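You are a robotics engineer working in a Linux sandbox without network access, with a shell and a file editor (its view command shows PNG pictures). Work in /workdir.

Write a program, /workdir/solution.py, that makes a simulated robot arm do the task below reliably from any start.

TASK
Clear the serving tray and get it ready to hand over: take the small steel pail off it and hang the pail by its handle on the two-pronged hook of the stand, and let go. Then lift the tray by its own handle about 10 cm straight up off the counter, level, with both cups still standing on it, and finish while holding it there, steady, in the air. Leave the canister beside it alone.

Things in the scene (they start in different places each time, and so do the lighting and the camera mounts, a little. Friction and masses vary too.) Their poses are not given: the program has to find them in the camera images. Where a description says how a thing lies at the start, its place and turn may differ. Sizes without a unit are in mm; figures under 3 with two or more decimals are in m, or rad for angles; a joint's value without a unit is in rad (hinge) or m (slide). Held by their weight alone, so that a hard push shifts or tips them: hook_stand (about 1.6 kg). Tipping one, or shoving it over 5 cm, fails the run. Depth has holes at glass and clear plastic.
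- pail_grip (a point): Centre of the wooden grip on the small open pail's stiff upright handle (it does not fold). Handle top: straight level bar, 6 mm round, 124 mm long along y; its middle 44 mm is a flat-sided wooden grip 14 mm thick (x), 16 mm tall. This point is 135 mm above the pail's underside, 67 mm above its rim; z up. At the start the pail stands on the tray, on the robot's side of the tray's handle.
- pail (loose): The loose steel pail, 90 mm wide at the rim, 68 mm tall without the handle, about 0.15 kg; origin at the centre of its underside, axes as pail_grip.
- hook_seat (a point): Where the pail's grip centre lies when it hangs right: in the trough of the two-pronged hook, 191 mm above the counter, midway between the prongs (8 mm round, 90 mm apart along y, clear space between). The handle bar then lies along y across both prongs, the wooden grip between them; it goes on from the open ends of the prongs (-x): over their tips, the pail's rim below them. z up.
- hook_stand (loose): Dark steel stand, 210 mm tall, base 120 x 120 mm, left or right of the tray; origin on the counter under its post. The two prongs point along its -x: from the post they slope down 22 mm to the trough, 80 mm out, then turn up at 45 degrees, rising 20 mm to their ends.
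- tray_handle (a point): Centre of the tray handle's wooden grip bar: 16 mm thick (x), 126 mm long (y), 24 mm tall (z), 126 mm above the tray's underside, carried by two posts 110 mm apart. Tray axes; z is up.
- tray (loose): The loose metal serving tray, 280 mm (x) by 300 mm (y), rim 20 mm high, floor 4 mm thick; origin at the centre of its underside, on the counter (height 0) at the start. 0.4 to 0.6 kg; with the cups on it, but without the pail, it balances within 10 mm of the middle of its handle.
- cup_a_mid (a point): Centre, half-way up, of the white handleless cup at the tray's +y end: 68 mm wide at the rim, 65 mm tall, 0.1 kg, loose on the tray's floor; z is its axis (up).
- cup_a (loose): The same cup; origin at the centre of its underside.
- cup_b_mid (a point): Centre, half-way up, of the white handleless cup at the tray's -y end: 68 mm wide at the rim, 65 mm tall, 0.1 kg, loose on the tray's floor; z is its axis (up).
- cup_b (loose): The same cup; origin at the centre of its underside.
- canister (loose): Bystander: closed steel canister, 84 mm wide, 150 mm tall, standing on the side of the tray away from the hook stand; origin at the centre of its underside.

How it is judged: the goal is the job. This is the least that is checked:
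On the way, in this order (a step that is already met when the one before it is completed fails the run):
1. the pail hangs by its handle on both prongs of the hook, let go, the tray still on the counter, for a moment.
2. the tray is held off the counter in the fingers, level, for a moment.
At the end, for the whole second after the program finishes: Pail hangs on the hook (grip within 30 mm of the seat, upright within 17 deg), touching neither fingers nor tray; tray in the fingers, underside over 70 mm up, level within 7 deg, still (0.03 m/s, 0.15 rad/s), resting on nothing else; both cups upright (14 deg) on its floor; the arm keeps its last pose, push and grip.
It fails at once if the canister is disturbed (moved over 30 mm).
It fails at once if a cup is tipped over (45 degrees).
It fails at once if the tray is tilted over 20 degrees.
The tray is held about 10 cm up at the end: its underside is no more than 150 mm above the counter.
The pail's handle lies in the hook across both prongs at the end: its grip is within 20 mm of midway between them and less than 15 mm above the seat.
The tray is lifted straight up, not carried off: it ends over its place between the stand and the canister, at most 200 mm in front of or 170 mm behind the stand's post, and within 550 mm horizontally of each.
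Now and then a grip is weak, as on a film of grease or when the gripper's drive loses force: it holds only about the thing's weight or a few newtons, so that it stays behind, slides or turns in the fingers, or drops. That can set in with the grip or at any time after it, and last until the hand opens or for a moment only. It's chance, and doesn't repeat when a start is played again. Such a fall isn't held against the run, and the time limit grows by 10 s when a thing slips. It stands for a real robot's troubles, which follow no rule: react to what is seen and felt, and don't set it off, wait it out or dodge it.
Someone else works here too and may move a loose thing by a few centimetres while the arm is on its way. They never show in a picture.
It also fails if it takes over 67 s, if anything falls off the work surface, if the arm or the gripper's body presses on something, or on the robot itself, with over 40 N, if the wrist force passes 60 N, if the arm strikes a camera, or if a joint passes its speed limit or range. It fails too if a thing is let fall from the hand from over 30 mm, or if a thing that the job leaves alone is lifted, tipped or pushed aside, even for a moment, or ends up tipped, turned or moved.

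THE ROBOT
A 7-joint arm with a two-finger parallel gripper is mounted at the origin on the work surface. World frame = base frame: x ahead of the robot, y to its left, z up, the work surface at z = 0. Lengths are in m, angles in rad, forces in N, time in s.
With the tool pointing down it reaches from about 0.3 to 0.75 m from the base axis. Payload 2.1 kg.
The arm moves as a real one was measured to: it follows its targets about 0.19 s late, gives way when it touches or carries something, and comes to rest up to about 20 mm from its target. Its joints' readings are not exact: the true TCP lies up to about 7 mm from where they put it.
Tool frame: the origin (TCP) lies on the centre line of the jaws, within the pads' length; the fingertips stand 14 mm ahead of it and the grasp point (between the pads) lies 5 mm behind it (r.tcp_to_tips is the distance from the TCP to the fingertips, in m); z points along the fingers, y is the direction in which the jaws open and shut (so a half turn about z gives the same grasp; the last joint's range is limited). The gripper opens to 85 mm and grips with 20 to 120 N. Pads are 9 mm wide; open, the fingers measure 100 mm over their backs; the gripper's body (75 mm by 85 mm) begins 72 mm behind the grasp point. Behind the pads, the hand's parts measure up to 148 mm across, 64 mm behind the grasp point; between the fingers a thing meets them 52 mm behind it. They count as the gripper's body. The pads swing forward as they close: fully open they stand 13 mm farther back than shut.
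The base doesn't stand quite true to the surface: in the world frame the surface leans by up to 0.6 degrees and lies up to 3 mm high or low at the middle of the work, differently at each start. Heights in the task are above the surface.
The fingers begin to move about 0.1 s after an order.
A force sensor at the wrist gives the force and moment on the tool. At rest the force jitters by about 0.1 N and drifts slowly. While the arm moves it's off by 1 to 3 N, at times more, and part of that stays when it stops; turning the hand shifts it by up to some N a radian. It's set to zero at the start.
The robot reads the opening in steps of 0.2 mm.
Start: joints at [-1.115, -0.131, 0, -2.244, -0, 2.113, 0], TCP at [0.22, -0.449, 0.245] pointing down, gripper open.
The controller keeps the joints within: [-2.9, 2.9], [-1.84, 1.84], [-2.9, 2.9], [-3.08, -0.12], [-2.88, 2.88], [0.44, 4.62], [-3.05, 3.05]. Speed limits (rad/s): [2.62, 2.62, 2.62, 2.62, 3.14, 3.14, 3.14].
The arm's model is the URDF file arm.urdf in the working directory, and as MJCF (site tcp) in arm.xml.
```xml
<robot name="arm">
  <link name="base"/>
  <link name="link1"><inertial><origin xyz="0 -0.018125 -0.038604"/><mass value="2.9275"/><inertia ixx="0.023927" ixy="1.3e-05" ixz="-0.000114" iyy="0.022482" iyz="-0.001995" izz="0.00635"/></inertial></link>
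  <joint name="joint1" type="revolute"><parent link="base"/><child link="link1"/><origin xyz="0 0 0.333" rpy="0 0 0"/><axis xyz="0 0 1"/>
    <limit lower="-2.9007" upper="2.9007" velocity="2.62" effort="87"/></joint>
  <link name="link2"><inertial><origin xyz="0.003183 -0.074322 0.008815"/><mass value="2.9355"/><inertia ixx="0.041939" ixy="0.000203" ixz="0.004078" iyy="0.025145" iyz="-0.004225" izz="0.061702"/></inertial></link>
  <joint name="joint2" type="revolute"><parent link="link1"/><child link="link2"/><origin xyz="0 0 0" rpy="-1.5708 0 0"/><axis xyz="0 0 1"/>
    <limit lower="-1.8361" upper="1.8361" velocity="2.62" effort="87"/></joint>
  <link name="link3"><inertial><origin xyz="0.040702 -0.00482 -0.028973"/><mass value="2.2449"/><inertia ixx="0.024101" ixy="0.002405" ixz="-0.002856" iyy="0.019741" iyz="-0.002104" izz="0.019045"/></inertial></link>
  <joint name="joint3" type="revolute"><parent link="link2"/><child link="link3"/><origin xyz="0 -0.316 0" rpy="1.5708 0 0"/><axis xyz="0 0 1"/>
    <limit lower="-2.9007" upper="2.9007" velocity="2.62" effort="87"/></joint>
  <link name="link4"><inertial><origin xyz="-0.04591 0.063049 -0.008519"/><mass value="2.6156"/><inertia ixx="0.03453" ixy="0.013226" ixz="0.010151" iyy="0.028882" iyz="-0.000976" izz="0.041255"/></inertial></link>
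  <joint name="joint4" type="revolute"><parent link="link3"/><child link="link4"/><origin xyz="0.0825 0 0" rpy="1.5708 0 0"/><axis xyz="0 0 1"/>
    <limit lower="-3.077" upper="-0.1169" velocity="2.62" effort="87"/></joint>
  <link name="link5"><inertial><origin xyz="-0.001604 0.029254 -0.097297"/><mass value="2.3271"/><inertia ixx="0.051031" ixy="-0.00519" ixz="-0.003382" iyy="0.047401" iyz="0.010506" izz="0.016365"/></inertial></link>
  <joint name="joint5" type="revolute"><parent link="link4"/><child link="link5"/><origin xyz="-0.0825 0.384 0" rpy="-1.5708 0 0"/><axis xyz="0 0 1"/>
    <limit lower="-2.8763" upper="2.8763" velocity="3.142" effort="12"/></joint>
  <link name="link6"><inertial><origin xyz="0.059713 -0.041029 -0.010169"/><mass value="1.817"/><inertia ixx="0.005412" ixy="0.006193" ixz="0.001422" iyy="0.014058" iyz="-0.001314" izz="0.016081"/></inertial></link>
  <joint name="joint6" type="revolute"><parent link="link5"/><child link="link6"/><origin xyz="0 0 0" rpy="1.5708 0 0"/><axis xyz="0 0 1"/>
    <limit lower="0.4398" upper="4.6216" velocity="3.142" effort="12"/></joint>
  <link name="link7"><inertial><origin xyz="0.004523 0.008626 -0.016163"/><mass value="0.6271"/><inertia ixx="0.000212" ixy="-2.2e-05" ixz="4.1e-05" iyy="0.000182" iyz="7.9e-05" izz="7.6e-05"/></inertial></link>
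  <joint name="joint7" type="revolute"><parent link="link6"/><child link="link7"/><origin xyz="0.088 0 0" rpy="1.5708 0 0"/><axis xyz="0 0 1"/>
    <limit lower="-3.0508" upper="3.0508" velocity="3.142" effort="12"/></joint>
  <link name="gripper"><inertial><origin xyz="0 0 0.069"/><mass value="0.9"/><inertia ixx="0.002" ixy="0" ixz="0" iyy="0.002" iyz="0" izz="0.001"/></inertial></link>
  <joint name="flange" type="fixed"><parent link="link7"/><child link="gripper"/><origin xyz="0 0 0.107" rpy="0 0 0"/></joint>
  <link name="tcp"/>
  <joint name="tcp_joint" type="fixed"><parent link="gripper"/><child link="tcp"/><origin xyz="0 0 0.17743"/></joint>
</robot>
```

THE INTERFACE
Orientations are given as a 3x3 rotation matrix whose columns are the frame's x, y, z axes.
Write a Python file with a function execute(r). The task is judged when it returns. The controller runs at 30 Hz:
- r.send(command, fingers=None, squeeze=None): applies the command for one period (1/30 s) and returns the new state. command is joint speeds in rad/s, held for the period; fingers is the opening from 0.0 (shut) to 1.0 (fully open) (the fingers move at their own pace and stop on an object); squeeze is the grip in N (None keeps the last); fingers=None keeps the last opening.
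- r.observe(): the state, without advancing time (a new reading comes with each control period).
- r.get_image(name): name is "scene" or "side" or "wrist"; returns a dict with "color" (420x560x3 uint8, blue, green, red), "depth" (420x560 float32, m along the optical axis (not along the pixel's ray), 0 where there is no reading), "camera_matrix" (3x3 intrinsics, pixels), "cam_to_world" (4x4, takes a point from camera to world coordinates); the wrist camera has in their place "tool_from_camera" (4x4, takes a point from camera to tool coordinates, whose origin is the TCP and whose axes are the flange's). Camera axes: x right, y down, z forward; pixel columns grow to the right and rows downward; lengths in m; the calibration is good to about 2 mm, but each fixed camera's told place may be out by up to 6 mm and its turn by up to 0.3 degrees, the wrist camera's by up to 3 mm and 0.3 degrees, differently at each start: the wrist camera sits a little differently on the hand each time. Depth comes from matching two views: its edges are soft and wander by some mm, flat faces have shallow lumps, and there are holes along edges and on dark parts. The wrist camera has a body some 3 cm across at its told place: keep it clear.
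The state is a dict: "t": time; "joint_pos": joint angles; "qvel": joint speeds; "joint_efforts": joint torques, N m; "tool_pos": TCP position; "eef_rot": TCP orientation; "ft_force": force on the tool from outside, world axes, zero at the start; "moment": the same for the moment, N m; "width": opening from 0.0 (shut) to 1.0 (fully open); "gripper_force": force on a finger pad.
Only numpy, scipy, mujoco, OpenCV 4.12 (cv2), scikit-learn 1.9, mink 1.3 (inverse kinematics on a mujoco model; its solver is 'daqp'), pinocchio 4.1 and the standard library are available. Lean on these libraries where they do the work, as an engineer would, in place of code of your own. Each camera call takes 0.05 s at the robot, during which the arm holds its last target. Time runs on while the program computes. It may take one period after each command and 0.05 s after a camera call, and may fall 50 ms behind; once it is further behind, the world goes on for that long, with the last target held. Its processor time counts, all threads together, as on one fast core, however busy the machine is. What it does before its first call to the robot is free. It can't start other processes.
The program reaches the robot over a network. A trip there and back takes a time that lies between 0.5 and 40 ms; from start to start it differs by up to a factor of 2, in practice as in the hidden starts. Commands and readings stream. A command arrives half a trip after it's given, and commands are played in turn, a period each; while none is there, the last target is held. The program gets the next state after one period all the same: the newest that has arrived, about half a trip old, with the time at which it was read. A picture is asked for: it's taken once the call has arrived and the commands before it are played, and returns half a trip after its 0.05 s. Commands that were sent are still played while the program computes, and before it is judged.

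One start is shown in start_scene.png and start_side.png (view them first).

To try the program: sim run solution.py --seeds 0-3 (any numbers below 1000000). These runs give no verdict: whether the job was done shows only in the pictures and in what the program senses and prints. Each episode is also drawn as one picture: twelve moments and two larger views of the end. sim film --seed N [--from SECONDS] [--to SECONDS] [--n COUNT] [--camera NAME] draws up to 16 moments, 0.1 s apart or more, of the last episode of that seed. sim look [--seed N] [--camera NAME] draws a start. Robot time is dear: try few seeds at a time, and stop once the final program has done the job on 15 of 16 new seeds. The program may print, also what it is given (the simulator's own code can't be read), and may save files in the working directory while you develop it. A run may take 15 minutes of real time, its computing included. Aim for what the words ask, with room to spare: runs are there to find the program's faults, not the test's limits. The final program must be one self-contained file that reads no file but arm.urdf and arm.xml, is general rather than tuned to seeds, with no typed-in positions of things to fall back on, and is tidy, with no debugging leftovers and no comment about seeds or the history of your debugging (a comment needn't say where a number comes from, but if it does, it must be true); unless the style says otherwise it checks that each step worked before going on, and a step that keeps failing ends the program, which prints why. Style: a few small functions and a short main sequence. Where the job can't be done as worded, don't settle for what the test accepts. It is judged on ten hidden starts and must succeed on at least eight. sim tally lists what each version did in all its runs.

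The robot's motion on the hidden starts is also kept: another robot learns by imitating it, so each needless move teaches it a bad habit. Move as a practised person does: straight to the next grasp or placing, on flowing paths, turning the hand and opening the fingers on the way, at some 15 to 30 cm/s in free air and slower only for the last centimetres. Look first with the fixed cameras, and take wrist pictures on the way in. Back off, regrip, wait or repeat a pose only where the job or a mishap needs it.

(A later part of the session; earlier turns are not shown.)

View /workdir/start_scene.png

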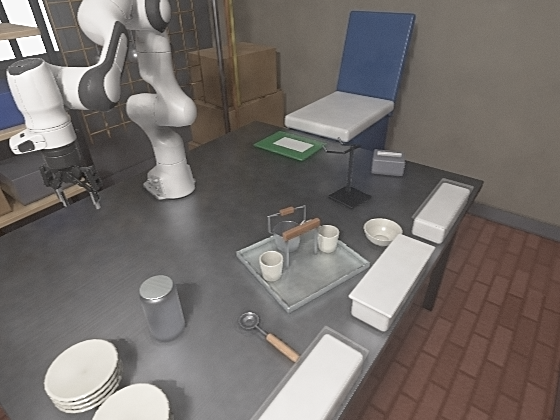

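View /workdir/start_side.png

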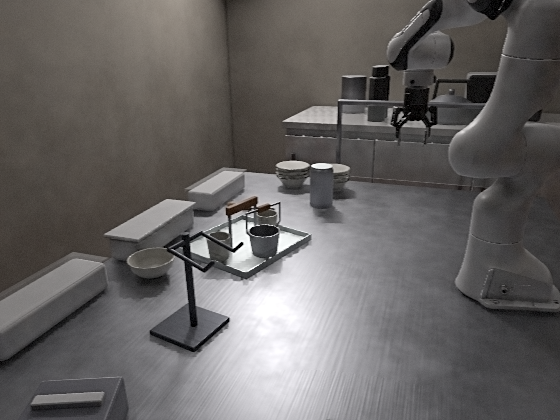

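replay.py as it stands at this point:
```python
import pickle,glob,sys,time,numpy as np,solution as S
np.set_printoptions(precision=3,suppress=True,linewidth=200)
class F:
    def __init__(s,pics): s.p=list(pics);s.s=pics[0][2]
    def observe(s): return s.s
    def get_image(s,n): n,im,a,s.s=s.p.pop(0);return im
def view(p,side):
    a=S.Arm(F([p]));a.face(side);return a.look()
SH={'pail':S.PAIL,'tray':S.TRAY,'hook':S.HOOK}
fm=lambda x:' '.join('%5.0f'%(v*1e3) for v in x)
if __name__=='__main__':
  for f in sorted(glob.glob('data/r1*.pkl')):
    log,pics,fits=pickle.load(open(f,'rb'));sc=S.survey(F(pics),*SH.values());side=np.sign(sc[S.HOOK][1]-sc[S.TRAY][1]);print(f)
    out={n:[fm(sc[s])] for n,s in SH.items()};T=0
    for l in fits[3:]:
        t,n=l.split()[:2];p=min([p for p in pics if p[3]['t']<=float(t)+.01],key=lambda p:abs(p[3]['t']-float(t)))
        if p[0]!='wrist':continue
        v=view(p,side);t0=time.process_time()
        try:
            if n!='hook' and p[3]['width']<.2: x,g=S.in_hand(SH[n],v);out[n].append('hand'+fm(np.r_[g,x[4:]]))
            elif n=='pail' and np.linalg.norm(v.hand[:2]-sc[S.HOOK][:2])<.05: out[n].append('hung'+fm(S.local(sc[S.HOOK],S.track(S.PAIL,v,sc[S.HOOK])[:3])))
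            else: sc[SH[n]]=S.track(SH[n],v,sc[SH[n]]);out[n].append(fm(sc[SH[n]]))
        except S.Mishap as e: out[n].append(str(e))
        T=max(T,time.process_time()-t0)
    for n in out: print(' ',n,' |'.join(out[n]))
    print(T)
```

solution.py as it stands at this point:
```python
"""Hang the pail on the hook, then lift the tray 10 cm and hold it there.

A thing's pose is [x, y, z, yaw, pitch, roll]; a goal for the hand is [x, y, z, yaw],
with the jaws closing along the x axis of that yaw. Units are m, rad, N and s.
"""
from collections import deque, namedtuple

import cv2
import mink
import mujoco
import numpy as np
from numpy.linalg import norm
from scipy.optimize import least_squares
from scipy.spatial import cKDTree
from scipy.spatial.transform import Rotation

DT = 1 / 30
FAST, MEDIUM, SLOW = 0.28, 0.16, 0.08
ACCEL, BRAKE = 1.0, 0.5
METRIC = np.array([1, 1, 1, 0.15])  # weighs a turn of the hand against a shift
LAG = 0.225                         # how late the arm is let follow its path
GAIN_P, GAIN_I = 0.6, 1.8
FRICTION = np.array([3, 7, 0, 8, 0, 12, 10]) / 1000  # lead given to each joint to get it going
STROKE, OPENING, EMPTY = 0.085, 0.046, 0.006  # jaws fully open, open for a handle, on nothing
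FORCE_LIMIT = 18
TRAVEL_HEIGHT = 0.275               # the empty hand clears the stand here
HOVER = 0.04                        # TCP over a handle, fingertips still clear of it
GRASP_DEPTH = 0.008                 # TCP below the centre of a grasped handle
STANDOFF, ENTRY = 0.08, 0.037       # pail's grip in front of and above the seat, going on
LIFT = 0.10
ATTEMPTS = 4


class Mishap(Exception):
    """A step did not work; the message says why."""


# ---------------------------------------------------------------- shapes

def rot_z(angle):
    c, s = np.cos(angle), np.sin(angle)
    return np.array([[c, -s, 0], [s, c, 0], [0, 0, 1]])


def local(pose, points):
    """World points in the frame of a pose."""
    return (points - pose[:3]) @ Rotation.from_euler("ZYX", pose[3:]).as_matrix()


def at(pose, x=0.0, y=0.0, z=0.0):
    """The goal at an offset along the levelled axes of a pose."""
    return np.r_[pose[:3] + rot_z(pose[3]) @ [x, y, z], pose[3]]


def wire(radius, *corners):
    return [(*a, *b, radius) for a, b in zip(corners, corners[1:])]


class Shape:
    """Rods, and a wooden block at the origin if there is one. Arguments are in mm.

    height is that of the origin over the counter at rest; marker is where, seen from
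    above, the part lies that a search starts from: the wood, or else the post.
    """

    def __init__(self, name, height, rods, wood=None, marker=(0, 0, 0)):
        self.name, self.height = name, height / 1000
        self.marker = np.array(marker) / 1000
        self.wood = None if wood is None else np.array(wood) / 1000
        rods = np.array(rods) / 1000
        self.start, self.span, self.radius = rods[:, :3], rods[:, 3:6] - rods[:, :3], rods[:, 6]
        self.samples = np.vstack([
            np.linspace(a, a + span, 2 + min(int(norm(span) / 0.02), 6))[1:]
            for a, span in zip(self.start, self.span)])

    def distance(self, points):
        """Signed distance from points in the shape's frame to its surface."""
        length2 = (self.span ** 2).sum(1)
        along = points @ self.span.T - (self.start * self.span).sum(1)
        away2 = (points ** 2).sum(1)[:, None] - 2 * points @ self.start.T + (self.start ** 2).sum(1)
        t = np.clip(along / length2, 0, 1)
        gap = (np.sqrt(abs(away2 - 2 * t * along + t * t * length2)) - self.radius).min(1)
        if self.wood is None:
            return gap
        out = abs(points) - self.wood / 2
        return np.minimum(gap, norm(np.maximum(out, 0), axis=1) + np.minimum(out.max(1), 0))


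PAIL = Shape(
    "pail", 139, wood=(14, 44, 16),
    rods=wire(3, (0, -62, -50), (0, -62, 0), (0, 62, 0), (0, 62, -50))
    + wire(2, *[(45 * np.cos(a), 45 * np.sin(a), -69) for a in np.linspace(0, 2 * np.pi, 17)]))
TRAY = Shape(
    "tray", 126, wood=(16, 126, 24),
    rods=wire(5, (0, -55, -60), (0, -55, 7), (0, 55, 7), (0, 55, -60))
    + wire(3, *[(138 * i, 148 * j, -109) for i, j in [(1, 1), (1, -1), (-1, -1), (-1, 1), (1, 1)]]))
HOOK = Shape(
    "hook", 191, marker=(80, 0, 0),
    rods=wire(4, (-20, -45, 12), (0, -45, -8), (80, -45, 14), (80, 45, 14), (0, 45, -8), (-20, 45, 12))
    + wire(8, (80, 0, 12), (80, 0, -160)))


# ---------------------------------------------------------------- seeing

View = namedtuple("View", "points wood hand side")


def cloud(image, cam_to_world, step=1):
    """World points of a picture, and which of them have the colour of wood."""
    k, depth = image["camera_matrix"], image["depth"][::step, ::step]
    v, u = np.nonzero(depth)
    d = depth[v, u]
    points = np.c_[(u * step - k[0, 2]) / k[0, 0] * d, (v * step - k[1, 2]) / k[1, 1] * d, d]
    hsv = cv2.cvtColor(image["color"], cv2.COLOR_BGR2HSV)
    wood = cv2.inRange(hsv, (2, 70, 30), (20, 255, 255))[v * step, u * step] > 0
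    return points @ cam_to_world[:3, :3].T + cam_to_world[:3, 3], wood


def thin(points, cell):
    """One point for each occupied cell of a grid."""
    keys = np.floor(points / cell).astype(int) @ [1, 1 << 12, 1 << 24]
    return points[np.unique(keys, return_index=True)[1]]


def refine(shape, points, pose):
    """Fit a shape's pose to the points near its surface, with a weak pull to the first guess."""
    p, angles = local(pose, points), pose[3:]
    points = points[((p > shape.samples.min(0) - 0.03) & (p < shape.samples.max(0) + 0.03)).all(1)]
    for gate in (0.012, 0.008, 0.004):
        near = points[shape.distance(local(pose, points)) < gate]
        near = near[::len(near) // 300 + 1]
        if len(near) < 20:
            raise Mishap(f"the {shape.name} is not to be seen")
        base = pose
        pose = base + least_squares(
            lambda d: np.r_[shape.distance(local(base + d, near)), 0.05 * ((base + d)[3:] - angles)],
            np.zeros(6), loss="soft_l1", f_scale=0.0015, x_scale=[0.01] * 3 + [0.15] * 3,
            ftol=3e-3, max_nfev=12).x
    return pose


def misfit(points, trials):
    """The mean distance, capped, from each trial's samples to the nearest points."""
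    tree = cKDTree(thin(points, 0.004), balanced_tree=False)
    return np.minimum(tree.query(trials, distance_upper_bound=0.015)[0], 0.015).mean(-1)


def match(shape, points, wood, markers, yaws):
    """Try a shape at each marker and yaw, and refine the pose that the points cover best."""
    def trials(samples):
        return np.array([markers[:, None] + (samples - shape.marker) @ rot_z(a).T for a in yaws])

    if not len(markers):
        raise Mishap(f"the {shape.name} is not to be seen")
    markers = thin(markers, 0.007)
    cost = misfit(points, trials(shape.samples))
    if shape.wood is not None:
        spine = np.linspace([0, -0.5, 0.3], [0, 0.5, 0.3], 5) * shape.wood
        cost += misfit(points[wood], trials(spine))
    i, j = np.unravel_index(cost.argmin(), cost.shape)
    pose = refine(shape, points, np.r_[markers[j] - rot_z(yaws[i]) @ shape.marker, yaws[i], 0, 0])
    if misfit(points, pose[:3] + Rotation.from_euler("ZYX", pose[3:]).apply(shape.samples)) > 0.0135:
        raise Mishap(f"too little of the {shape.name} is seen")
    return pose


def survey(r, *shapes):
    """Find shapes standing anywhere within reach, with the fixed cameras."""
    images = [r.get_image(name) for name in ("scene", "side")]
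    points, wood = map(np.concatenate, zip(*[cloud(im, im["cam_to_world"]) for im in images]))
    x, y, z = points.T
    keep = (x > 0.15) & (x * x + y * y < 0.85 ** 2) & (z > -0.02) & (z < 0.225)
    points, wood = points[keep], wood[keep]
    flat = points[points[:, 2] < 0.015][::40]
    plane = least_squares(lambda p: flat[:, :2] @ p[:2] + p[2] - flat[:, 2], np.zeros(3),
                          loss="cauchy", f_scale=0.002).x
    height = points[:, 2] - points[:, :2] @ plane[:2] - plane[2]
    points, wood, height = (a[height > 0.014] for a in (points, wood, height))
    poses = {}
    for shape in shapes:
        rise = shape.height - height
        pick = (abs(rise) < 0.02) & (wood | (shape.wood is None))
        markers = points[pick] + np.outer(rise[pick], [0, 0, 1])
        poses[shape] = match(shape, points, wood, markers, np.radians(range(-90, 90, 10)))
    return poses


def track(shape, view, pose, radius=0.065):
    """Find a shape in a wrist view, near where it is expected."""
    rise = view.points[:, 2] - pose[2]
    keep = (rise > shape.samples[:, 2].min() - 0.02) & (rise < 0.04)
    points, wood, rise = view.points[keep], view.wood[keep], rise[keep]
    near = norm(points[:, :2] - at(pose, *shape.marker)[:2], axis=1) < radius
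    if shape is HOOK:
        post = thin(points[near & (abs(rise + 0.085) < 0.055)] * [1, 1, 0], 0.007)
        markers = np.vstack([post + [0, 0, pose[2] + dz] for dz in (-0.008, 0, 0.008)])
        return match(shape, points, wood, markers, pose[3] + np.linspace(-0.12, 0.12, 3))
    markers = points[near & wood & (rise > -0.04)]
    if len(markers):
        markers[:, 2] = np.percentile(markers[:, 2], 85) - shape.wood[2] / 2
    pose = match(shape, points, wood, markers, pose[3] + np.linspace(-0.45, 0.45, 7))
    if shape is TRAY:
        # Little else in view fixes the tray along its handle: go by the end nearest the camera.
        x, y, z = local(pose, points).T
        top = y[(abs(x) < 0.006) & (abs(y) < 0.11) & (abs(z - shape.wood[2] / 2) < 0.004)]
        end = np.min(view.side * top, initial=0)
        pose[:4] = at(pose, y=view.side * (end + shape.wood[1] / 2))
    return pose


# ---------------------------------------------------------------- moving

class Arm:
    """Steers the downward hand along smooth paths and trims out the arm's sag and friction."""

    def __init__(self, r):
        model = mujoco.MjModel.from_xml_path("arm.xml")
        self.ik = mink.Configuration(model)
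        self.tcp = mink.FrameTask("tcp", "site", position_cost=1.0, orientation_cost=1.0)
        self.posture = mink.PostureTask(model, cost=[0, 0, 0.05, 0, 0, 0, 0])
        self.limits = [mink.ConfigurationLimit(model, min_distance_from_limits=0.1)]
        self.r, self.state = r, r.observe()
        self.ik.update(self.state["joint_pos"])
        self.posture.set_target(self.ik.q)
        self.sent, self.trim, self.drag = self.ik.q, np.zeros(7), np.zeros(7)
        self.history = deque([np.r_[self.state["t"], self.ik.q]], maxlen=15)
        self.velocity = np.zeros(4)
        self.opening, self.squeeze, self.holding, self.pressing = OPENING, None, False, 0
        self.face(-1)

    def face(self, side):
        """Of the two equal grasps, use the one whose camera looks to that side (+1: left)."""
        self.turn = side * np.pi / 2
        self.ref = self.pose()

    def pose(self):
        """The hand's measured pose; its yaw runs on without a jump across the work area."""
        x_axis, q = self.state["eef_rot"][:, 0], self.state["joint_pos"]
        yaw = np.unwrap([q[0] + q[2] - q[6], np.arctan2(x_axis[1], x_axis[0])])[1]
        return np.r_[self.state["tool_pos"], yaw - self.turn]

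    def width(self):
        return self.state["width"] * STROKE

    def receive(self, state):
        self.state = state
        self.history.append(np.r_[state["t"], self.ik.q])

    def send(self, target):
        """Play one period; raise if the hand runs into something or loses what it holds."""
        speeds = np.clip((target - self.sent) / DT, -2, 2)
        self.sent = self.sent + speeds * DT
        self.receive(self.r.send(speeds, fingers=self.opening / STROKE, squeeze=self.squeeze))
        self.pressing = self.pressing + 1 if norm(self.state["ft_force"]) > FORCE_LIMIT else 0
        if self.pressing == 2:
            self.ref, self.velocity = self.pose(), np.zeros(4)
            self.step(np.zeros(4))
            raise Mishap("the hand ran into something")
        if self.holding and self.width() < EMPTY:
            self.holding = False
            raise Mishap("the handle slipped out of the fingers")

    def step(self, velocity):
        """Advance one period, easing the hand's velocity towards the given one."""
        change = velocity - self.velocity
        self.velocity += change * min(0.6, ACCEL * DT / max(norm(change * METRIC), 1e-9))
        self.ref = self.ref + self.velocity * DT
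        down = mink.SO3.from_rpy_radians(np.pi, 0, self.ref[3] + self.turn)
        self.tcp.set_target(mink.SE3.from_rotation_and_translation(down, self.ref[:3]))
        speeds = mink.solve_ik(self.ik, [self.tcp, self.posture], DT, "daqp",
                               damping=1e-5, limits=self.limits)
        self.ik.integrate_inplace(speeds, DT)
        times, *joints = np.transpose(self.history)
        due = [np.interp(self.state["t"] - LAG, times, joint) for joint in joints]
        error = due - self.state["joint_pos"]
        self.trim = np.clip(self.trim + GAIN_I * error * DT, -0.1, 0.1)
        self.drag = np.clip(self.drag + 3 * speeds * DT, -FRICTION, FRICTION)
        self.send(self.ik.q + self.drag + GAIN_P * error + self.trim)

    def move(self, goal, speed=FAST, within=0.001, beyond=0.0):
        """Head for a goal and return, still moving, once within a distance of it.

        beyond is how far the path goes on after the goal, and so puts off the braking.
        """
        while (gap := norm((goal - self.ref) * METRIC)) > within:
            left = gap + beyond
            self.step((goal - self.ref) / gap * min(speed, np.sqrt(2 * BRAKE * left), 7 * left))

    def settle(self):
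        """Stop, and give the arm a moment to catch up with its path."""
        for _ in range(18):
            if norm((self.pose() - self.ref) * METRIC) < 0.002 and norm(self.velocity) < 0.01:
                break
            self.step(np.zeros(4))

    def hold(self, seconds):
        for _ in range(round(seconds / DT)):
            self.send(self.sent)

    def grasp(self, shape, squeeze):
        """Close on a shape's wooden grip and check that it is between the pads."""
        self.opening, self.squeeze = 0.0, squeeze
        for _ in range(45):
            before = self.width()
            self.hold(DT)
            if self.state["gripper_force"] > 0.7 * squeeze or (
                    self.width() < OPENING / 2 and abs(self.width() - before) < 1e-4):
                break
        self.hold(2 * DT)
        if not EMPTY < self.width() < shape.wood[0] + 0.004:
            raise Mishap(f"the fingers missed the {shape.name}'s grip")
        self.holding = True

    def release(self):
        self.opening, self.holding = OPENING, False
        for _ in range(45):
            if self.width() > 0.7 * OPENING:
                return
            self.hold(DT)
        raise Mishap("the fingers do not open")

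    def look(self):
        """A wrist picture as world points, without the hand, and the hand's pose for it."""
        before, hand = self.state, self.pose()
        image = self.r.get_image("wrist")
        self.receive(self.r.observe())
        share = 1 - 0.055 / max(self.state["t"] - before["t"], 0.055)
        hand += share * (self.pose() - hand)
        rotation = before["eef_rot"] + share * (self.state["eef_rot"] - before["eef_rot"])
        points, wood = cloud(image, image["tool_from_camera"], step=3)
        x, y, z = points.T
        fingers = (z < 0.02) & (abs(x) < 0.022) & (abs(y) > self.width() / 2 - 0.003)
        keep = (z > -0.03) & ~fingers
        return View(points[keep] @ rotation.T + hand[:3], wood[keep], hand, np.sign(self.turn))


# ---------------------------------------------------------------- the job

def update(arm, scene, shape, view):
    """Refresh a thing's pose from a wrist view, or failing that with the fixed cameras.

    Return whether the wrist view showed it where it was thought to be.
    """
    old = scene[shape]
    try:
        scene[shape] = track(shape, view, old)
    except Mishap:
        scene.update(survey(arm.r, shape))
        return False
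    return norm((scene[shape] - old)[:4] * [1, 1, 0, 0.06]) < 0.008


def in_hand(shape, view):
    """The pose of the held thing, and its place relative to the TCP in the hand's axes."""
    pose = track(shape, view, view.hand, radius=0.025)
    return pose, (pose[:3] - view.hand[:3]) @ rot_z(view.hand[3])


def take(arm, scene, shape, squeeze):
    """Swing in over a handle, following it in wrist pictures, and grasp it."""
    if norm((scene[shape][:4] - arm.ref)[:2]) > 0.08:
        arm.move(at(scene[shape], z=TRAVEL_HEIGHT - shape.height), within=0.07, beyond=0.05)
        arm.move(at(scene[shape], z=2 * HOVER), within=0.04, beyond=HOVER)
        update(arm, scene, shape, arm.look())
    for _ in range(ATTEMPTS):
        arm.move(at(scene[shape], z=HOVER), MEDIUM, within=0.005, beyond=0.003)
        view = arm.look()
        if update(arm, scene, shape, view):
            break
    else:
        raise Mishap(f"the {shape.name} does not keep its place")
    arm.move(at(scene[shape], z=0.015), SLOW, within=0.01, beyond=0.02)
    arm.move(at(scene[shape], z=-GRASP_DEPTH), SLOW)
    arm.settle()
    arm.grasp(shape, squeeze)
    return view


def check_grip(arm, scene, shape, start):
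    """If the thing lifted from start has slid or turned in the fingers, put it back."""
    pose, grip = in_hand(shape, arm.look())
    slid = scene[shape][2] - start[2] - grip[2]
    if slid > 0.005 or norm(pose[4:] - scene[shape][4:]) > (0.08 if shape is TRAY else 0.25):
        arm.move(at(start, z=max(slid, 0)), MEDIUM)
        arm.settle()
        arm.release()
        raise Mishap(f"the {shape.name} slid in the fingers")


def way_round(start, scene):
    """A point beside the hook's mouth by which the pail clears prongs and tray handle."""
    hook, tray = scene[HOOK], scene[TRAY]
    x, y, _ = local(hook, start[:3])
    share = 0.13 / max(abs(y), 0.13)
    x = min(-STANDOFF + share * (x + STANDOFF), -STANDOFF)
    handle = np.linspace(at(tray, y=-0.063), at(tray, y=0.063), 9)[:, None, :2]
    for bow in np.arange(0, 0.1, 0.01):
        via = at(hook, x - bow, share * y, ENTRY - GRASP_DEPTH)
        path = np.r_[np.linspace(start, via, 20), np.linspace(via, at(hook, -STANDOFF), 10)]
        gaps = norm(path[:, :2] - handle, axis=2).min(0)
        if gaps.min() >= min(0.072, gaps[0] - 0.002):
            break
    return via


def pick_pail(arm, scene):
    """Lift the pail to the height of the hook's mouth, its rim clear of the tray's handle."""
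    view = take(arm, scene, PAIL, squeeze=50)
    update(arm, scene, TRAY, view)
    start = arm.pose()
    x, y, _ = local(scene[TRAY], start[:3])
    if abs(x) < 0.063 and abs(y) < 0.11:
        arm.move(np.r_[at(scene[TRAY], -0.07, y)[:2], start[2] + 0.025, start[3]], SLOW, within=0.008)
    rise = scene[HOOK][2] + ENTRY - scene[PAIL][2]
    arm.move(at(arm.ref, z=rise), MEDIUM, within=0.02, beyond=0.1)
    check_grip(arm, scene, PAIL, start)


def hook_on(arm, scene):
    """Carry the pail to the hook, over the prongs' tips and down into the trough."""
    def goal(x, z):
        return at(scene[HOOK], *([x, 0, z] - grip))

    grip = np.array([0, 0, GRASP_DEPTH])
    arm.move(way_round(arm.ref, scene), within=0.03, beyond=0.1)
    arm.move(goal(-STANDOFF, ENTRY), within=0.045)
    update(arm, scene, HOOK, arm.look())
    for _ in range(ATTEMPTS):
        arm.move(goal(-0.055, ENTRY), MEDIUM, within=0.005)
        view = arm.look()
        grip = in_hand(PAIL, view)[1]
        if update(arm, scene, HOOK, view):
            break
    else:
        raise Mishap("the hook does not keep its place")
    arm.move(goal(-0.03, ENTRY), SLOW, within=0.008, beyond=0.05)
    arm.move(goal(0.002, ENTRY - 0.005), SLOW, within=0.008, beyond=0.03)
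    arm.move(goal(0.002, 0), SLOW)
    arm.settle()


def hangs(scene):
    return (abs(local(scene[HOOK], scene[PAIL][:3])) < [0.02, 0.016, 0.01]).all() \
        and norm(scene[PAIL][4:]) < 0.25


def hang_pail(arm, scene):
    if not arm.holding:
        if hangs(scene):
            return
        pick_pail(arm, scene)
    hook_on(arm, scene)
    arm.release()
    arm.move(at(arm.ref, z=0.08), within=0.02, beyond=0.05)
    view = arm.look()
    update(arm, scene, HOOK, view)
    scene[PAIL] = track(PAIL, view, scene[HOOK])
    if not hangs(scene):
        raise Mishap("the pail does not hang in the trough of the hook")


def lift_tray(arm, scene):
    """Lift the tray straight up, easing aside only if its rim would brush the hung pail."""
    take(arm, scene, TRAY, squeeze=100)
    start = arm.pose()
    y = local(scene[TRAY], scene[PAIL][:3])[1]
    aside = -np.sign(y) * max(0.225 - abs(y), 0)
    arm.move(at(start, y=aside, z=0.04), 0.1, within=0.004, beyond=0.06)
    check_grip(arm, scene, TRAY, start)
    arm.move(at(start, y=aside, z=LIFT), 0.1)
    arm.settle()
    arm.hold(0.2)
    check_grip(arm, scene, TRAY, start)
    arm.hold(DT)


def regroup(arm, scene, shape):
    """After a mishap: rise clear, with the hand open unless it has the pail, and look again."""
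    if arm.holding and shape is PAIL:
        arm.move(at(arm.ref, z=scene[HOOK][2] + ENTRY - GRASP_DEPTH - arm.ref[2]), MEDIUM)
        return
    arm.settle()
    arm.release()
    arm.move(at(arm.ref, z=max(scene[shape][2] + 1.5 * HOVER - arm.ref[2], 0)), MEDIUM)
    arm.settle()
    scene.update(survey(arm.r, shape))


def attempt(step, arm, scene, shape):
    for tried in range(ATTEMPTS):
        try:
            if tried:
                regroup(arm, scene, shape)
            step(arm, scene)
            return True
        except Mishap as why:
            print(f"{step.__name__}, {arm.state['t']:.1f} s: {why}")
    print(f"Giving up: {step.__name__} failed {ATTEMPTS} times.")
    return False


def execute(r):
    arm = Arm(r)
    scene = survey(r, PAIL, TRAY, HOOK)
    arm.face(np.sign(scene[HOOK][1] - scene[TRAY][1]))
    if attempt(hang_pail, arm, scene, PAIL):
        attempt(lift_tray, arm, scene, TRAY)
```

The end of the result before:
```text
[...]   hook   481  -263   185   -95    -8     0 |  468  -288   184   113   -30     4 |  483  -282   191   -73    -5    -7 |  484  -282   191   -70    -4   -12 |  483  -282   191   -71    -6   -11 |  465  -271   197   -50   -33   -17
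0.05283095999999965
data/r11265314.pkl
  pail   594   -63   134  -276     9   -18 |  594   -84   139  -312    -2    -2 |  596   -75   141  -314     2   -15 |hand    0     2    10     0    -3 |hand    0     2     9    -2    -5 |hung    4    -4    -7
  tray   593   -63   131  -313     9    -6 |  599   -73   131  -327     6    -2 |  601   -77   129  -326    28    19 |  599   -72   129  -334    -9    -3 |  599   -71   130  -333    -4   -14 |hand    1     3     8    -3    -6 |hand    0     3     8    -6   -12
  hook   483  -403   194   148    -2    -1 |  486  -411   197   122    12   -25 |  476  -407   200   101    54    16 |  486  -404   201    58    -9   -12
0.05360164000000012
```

```bash
cd /workdir; cat > v4.py <<'E'
from replay import *
import cv2
rows=[]
for k,ts in(('11131023',None),('11265314',None),('11148729',None)):
    log,pics,fits=pickle.load(open(f'data/r{k}.pkl','rb'));sc=S.survey(F(pics),S.HOOK);x=sc[S.HOOK];side=np.sign(x[1])
    L=[l for l in fits[3:] if 'hook' in l];col=[]
    for l in (L[0],L[1],L[-1]):
        t=float(l.split()[0]);p=min(pics,key=lambda p:abs(p[3]['t']-t));v=view(p,side);x=S.track(S.HOOK,v,x);P=S.local(x,v.points);P=P[(abs(P[:,0]-.03)<.08)&(abs(P[:,1])<.07)&(P[:,2]>-.17)]
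        I=np.full((500,640,3),255,np.uint8)
        def pr(P): return [np.c_[110+P[:,0]*1800,60-P[:,2]*1800],np.c_[480+P[:,1]*1800,60-P[:,2]*1800],np.c_[110+P[:,0]*1800,390-P[:,1]*1800]]
        for A,B in zip(pr(S.HOOK.start),pr(S.HOOK.start+S.HOOK.span)):
            for a,b in zip(A.astype(int),B.astype(int)): cv2.line(I,a,b,(0,0,255),1)
        for A in pr(P):
            for a in A.astype(int): cv2.circle(I,a,0,(0,0,0),-1)
        col.append(I)
    rows.append(np.hstack(col))
cv2.imwrite('pics/z.png',np.vstack(rows))
E
python3 v4.py
```

View /workdir/pics/z.png

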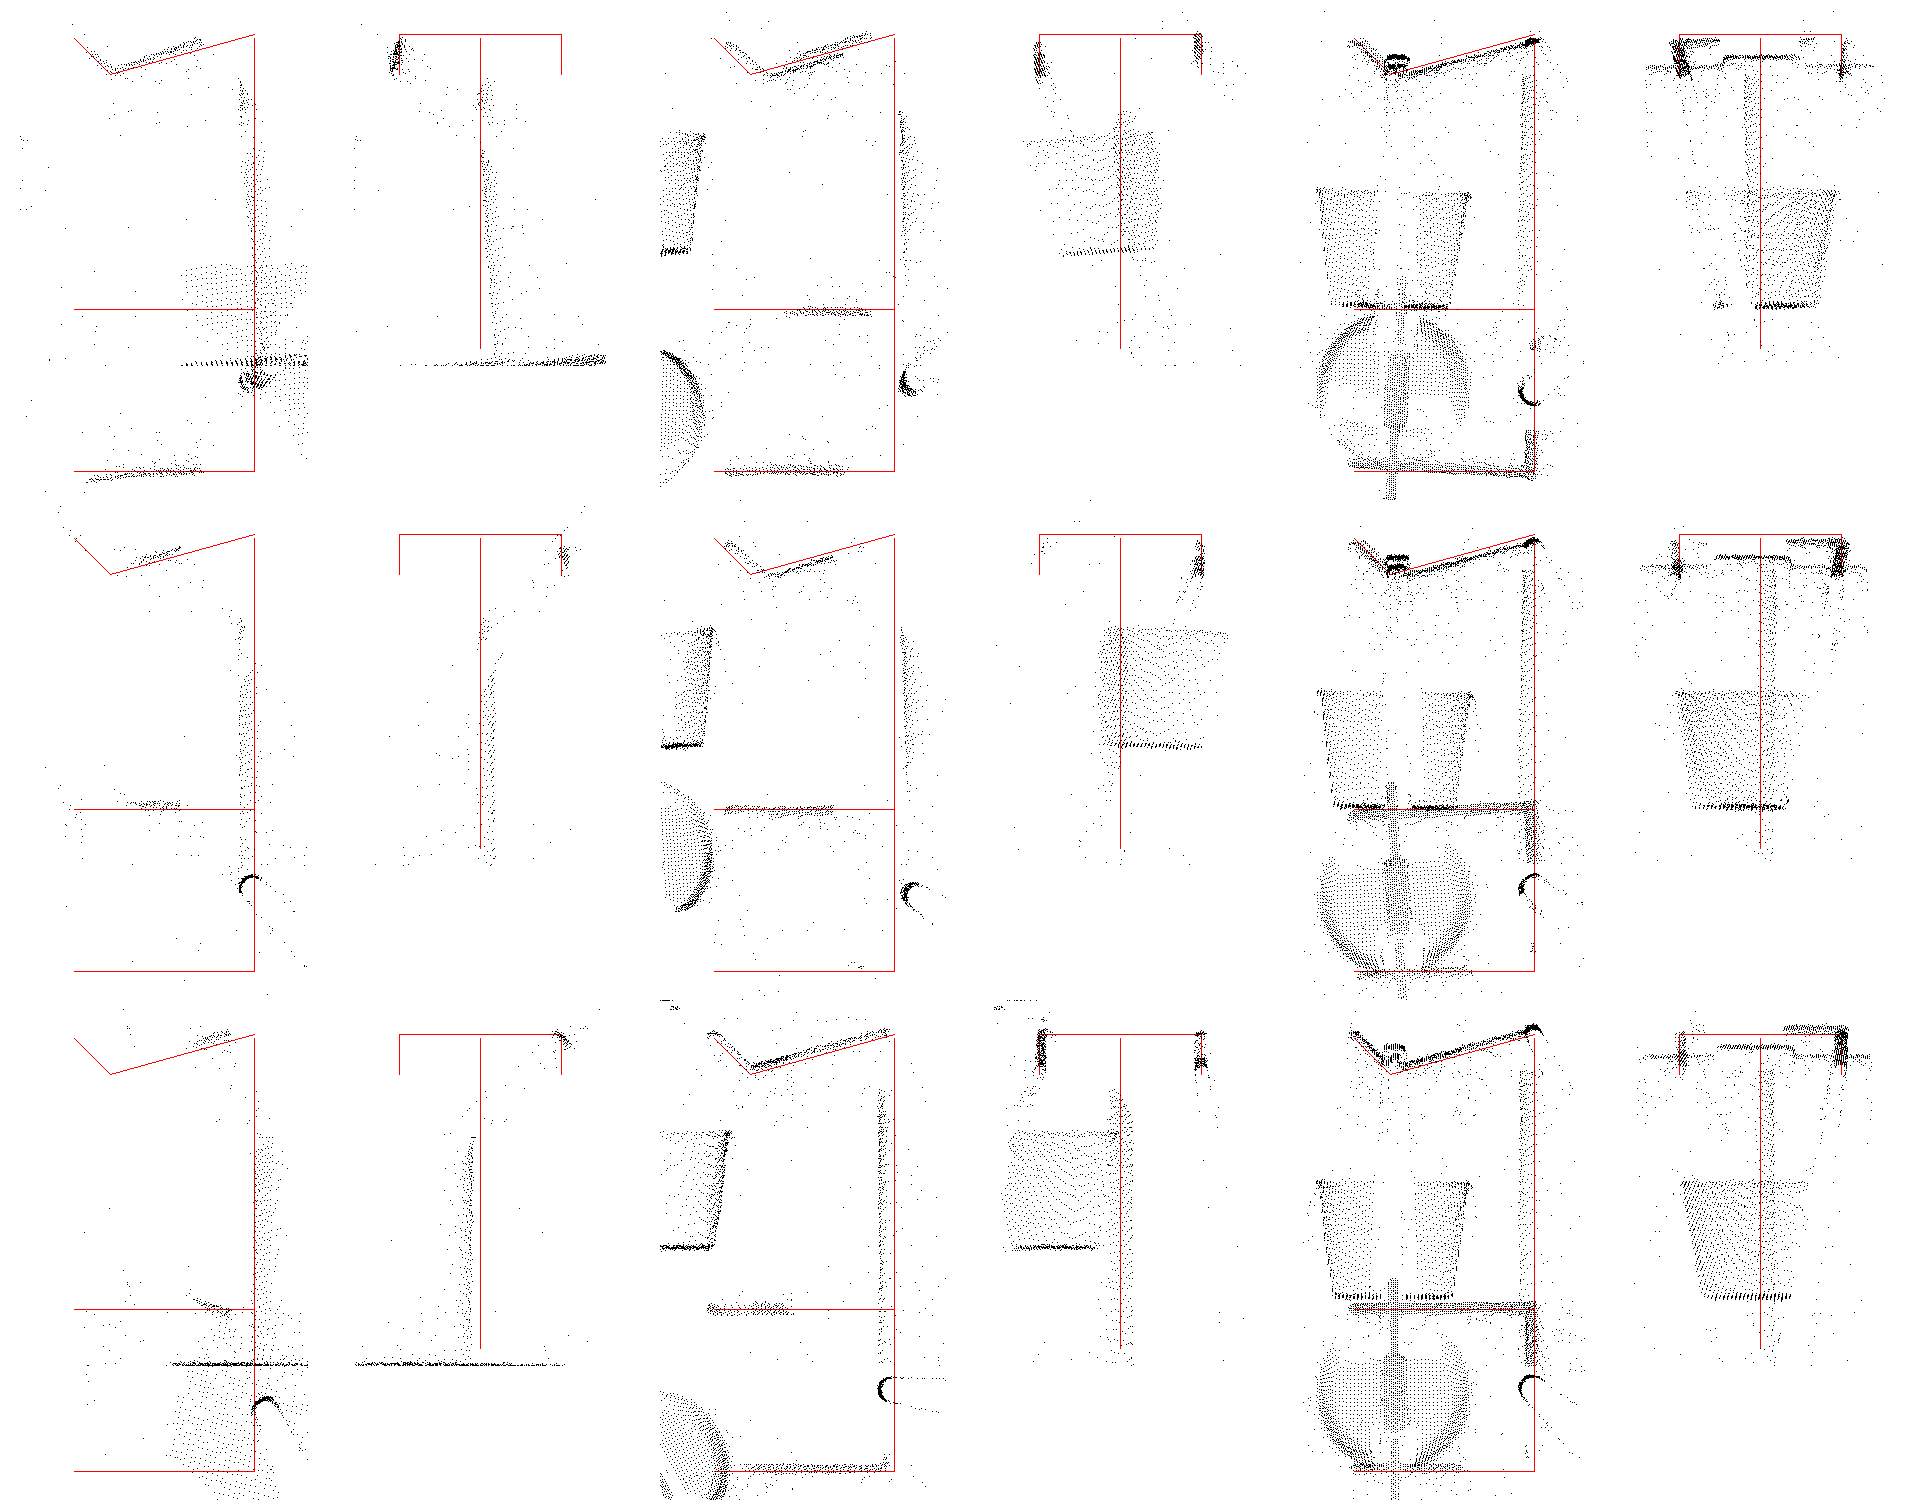

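```bash
cd /workdir; python3 - <<'E'
s=open('solution.py').read()
def rep(a,b):
    global s
    assert a in s,a
    s=s.replace(a,b)
a=s.index("    def distance(");b=s.index("PAIL = Shape")
s=s[:a]+'''    def line_distances(self, points, start):
        length2 = (self.span ** 2).sum(1)
        along = points @ self.span.T - (start * self.span).sum(1)
        t = np.clip(along / length2, 0, 1)
        return np.sqrt(abs(cdist(points, start, "sqeuclidean") - 2 * t * along + t * t * length2))

    def front_distance(self, points, eye):
        """Distance from points to the side of the rods that faces the eye, in the shape's frame."""
        out = np.cross(np.cross(self.span, eye - self.start), self.span)
        fronts = self.start + out * (0.8 * self.radius / norm(out, axis=1))[:, None]
        return self.line_distances(points, fronts).min(1)

    def distance(self, points):
        """Signed distance from points in the shape's frame to its surface."""
        gap = (self.line_distances(points, self.start) - self.radius).min(1)
        if self.wood is None:
            return gap
        out = abs(points) - self.wood / 2
        return np.minimum(gap, norm(np.maximum(out, 0), axis=1) + np.minimum(out.max(1), 0))


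'''+s[b:]
rep("(0, 62, -50))\n","(0, 62, -50))\n    + wire(3, (0, -19, 5), (0, 19, 5))\n")
a=s.index("def refine(");b=s.index("# ---------------------------------------------------------------- moving")
s=s[:a]+'''def subset(view, keep):
    return view._replace(points=view.points[keep], wood=view.wood[keep])


def without(view, shape, pose, margin):
    """The view less the points on a thing already found."""
    keep = norm(view.points - pose[:3], axis=1) > 0.1
    keep[~keep] = shape.distance(local(pose, view.points[~keep])) > margin
    return subset(view, keep)


def refine(shape, view, guess):
    """Fit a shape to the points near it, with a weak pull to the guessed angles."""
    def residuals(change):
        return np.r_[distance(local(guess + change, near)), np.repeat(0.02 * change[3:], 15)]

    p = local(guess, view.points)
    points = view.points[((p > shape.samples.min(0) - 0.03) & (p < shape.samples.max(0) + 0.03)).all(1)]
    front = partial(shape.front_distance, eye=local(guess, view.eye))
    change = np.zeros(6)
    for distance, gate in ((front, 0.014), (front, 0.009), (shape.distance, 0.004)):
        near = points[distance(local(guess + change, points)) < gate]
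        near = near[::len(near) // 300 + 1]
        if len(near) < 20:
            raise Mishap(f"the {shape.name} is not to be seen")
        change = least_squares(residuals, change, loss="soft_l1", f_scale=gate / 3,
                               x_scale=[0.01] * 3 + [0.15] * 3, ftol=3e-3, max_nfev=10).x
    return guess + change


def misfit(points, trials):
    """The mean distance, capped, from each trial's samples to the nearest points."""
    tree = cKDTree(thin(points, 0.004), balanced_tree=False)
    return np.minimum(tree.query(trials, distance_upper_bound=0.015)[0], 0.015).mean(-1)


def match(shape, view, markers, yaws):
    """Try a shape at each marker and yaw, and refine the pose that the points cover best."""
    def trials(samples):
        return np.array([markers[:, None] + (samples - shape.marker) @ rot_z(a).T for a in yaws])

    if not len(markers):
        raise Mishap(f"the {shape.name} is not to be seen")
    markers = thin(markers, 0.007)
    cost = misfit(view.points, trials(shape.samples))
    if shape.wood is not None:
        spine = np.linspace([0, -0.5, 0.3], [0, 0.5, 0.3], 5) * shape.wood
        cost = (cost + misfit(view.points[view.wood], trials(spine))) / 2
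    if cost.min() > (0.0135 if shape.wood is None else 0.0095):
        raise Mishap(f"too little of the {shape.name} is seen")
    i, j = np.unravel_index(cost.argmin(), cost.shape)
    return refine(shape, view, np.r_[markers[j] - rot_z(yaws[i]) @ shape.marker, yaws[i], 0, 0])


def survey(r):
    """Find the tray, the pail and the hook, standing within reach, with the fixed cameras."""
    images = [r.get_image(name) for name in ("scene", "side")]
    points, wood = map(np.concatenate, zip(*[cloud(im, im["cam_to_world"]) for im in images]))
    x, y, z = points.T
    reach = (x > 0.15) & (x * x + y * y < 0.85 ** 2)
    flat = points[reach & (abs(z) < 0.015)][::40]
    plane = least_squares(lambda p: flat[:, :2] @ p[:2] + p[2] - flat[:, 2], np.zeros(3),
                          loss="cauchy", f_scale=0.002).x
    height = z - points[:, :2] @ plane[:2] - plane[2]
    eye = np.mean([im["cam_to_world"][:3, 3] for im in images], axis=0)
    view = subset(View(points, wood, eye, None), reach & (height > 0.014) & (height < 0.225))
    scene = {}
    for shape in (TRAY, PAIL, HOOK):
        level = view.points[:, :2] @ plane[:2] + plane[2] + shape.height
        pick = (abs(view.points[:, 2] - level) < 0.02) & (view.wood | (shape.wood is None))
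        markers = np.c_[view.points[pick, :2], level[pick]]
        scene[shape] = match(shape, view, markers, np.radians(range(-90, 90, 10)))
        view = without(view, shape, scene[shape], 0.02)
    return scene


def track(shape, view, pose, radius=0.065):
    """Find a shape in a wrist view, near where it is expected."""
    rise = view.points[:, 2] - pose[2]
    near = norm(view.points[:, :2] - at(pose, *shape.marker)[:2], axis=1) < radius
    part = subset(view, (rise > shape.samples[:, 2].min() - 0.02) & (rise < 0.04))
    if shape is HOOK:
        post = thin(view.points[near & (abs(rise + 0.085) < 0.055)] * [1, 1, 0], 0.007)
        markers = np.vstack([post + [0, 0, pose[2] + dz] for dz in (-0.008, 0, 0.008)])
        return match(shape, part, markers, [pose[3]])
    markers = view.points[near & view.wood & (abs(rise) < 0.04)]
    if len(markers):
        markers[:, 2] = np.percentile(markers[:, 2], 85) - shape.wood[2] / 2
    pose = match(shape, part, markers, pose[3] + np.linspace(-0.3, 0.3, 5))
    if shape is TRAY:
        # Little else in view fixes the tray along its handle: go by the end nearest the camera.
        x, y, z = local(pose, part.points).T
        top = y[(abs(x) < 0.006) & (abs(y) < 0.11) & (abs(z - shape.wood[2] / 2) < 0.004)]
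        side = np.sign(local(pose, view.eye)[1])
        pose[:4] = at(pose, y=side * (np.max(side * top, initial=0) - shape.wood[1] / 2))
    return pose


'''+s[b:]
rep('"points wood hand side"','"points wood eye hand"')
rep("        return View(points[keep] @ rotation.T + hand[:3], wood[keep], hand, np.sign(self.turn))",'        eye = rotation @ image["tool_from_camera"][:3, 3] + hand[:3]\n        return View(points[keep] @ rotation.T + hand[:3], wood[keep], eye, hand)')
rep("namedtuple\n\n","namedtuple\nfrom functools import partial\n\n");rep("import cKDTree\n","import cKDTree\nfrom scipy.spatial.distance import cdist\n")
open('solution.py','w').write(s)
s=open('replay.py').read()
rep("S.survey(F(pics),*SH.values())","S.survey(F(pics))")
rep("        try:\n","        if n=='hook':v=S.without(v,S.PAIL,S.in_hand(S.PAIL,v)[0] if p[3]['width']<.2 else S.track(S.PAIL,v,sc[S.HOOK]),.004)\n        try:\n")
open('replay.py','w').write(s)
E
OMP_NUM_THREADS=1 python3 replay.py
```

```text
data/r10964989.pkl
  pail   436   147   133   185   -11   -11 |  440   140   144   129     5   -21 |  439   143   145   119   -19    -4 |hand    1     2     9    -6    -0 |hand    1     2     9    -1    -5 |hung    2    -2    -1
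  tray   524   141   127    13   -10     5 |  528   134   134    -9   -18    -5 |  527   136   133    -9   -16    -7 |  528   136   133   -10   -14    -1 |hand    1     1     7   -13     0 |hand    0     1     7   -12    -0
  hook   438   363   191   377    -6    12 |  447   359   198   360   -10     0 |  443   360   198   363   -20     2 |  442   362   197   368   -26     1
0.04957018000000002
data/r11059507.pkl
  pail   593   100   135   -19   -59    23 |  598    96   145   -74   -19   -36 |  597    98   147   -96   -11   -16 |hand   -1     2     9   -30    -4 |hand   -1     2     8   -21     1 |hand   -1     2     8   -17    -2 |hung    2    -1    -1
  tray   672    77   132  -180     2    -6 |  677    73   135  -180    30    -0 |  677    73   134  -203   -13   -12 |  677    74   134  -198   -13   -10 |  676    74   134  -200   -17    -4 |hand   -1   -23     8   -20    -4 |hand   -1   -23     8   -14    -7
  hook   487   338   186   200    -3    31 |  489   342   199    59   -27    -6 |  488   342   200    45   -21     3 |  488   342   200    45   -22     2 |  488   344   201    42   -27     3
0.054257230000000156
data/r11122836.pkl
  pail   437    -3   129  -157   -35    31 |  440   -10   138  -310    -2    -9 |  439    -8   140  -312   -24   -18 |hand   -1     3     8   -11    -1 |hand   -1     3     8    -5    -4 |hung    2     0    -1
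  tray   529    -9   123  -104    10     1 |  530   -17   128  -130    -9    -7 |  530   -17   127  -137    -7    -6 |  531   -14   128  -136    -8    -4 |hand   -1     8     8    -7    -3 |hand   -1     8     8    -5    -1
  hook   503   395   189  -331     5    13 |  511   390   196  -356   -12     1 |  510   393   196  -372   -19     8 |  509   395   195  -372   -20    11
0.04863762000000005
data/r11131023.pkl
  pail   588   -30   138  -168   -41    29 |  593   -43   146  -282   -13   -19 |  593   -39   148  -278     3   -16 |  593   -38   147  -268     1   -14 |  589   -38   147  -279     0   -20 |  588   -38   147  -280   -10   -19 |hand   -1     2     9   -26   -11 |hand   -1     2     5   -11   -12 |hung    2    -3    -1
  tray   668   -49   130  -180    -3     2 |  670   -57   135  -201    -5   -15 |  669   -57   135  -204    -4   -14 |  670   -56   135  -205    -7   -11 |  670   -56   134  -203    -7   -12 |hand   -1   -24     7    -9    -6 |hand   -1   -23     7    -6    -9
  hook   363   401   195   200     3     3 |  374   391   201   202    -7    -4 |  371   393   201   196   -10     3 |  370   394   200   202   -16     1
0.046235319999999636
data/r11148729.pkl
  pail   491    31   130   159    14   -19 |  494    23   142    44     9   -19 |  494    26   143    54    11    -3 |hand   -2     2     8   -10    -1 |hand   -2     3     8    -7    -6 |hand   -2     3     8     5     8 |hand   -2     3     8     1     0 |hung    3    -2    -1
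  tray   580    43   122   127    10     5 |  581    35   130    95    -1    -8 |  582    33   128    96     2   -10 |  581    38   130    93     0   -13 |hand   -2     9     7    -3   -13 |hand   -2    10     7     0   -14
  hook   555  -294   185   -91   -19   -25 |  549  -299   196   -37     4    -9 |  553  -302   193   -19     6   -16 |  553  -303   193    -9     5   -18 |  552  -302   194    -9     6   -19 |  552  -300   194   -15     1   -16
0.051998949999999766
data/r11165406.pkl
  pail   434   -50   130  -162   -35    -0 |  437   -59   138  -134    -2   -24 |  436   -57   139  -125   -23   -21 |hand   -0     3     9   -20   -12 |hand    0     2     4     2   -42 |hand   -0     2     4    -4   -40 |hand   -0     2     4    -6   -46 |hung    3    -3    -1
  tray   523   -47   124    43    -8     7 |  527   -54   128    15   -16   -13 |  527   -50   129     5   -20   -18 |  527   -52   128     7   -20   -13 |hand   -0     1     9   -14    -9 |hand   -0     1     9   -13   -11
  hook   464   431   190    45    14    57 |  467   445   194    15   -24    -5 |  463   448   195     0   -32     1 |  462   448   195     5   -34    -1 |  464   448   195    -0   -28     3 |  463   449   195    -1   -36    -2
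0.05402966000000031
data/r11237392.pkl
  pail   480    15   129  -336   -16    18 |  479     3   141  -311    -4     4 |  477     5   141  -307   -18     7 |hand    0     2    10    -7    13 |hand    0     2    10    -6     7 |hand    1     2    10     2    12 |hand    1     2    10     4    11 |hung    8   -10     1
  tray   559     0   124  -102   -12     3 |  561   -12   129  -124   -17    -1 |  562   -15   128  -128   -11     1 |  561   -10   130  -125   -15    -2 |  561    -9   129  -127   -13    -1 |  561    -9   128  -125   -14    -2 |hand    1     0     8   -11     0 |hand    1    -0     8    -9     7
  hook   488  -268   186  -199    18    13 |  480  -279   192  -104   -13     0 |  483  -282   191   -77    -5    -4 |  483  -282   191   -76    -6    -7 |  483  -282   191   -71    -7    -9 |  467  -271   192   -71   -12    -9
0.04851530999999998
data/r11265314.pkl
  pail   511   -45   132  -661    -9     5 |  518   -51   142  -462    -3   -18 |  518   -48   144  -459    -1    -7 |hand    0     3     9    -6    -3 |hand    0     3     9     0    -5 |hung    2    -1    -1
  tray   593   -64   130  -311     3    -4 |  599   -73   131  -332    -8   -12 |  600   -76   129  -330     3    14 |  599   -72   129  -333    -5   -15 |  599   -71   130  -335    -7   -12 |hand    0     3     8    -8   -13 |hand    0     3     8    -7   -15
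  hook   483  -403   195   159     3   -14 |  486  -411   197   128    11   -27 |  487  -408   195   110    10   -16 |  487  -407   195   111     4   -19
0.05317151999999936
```

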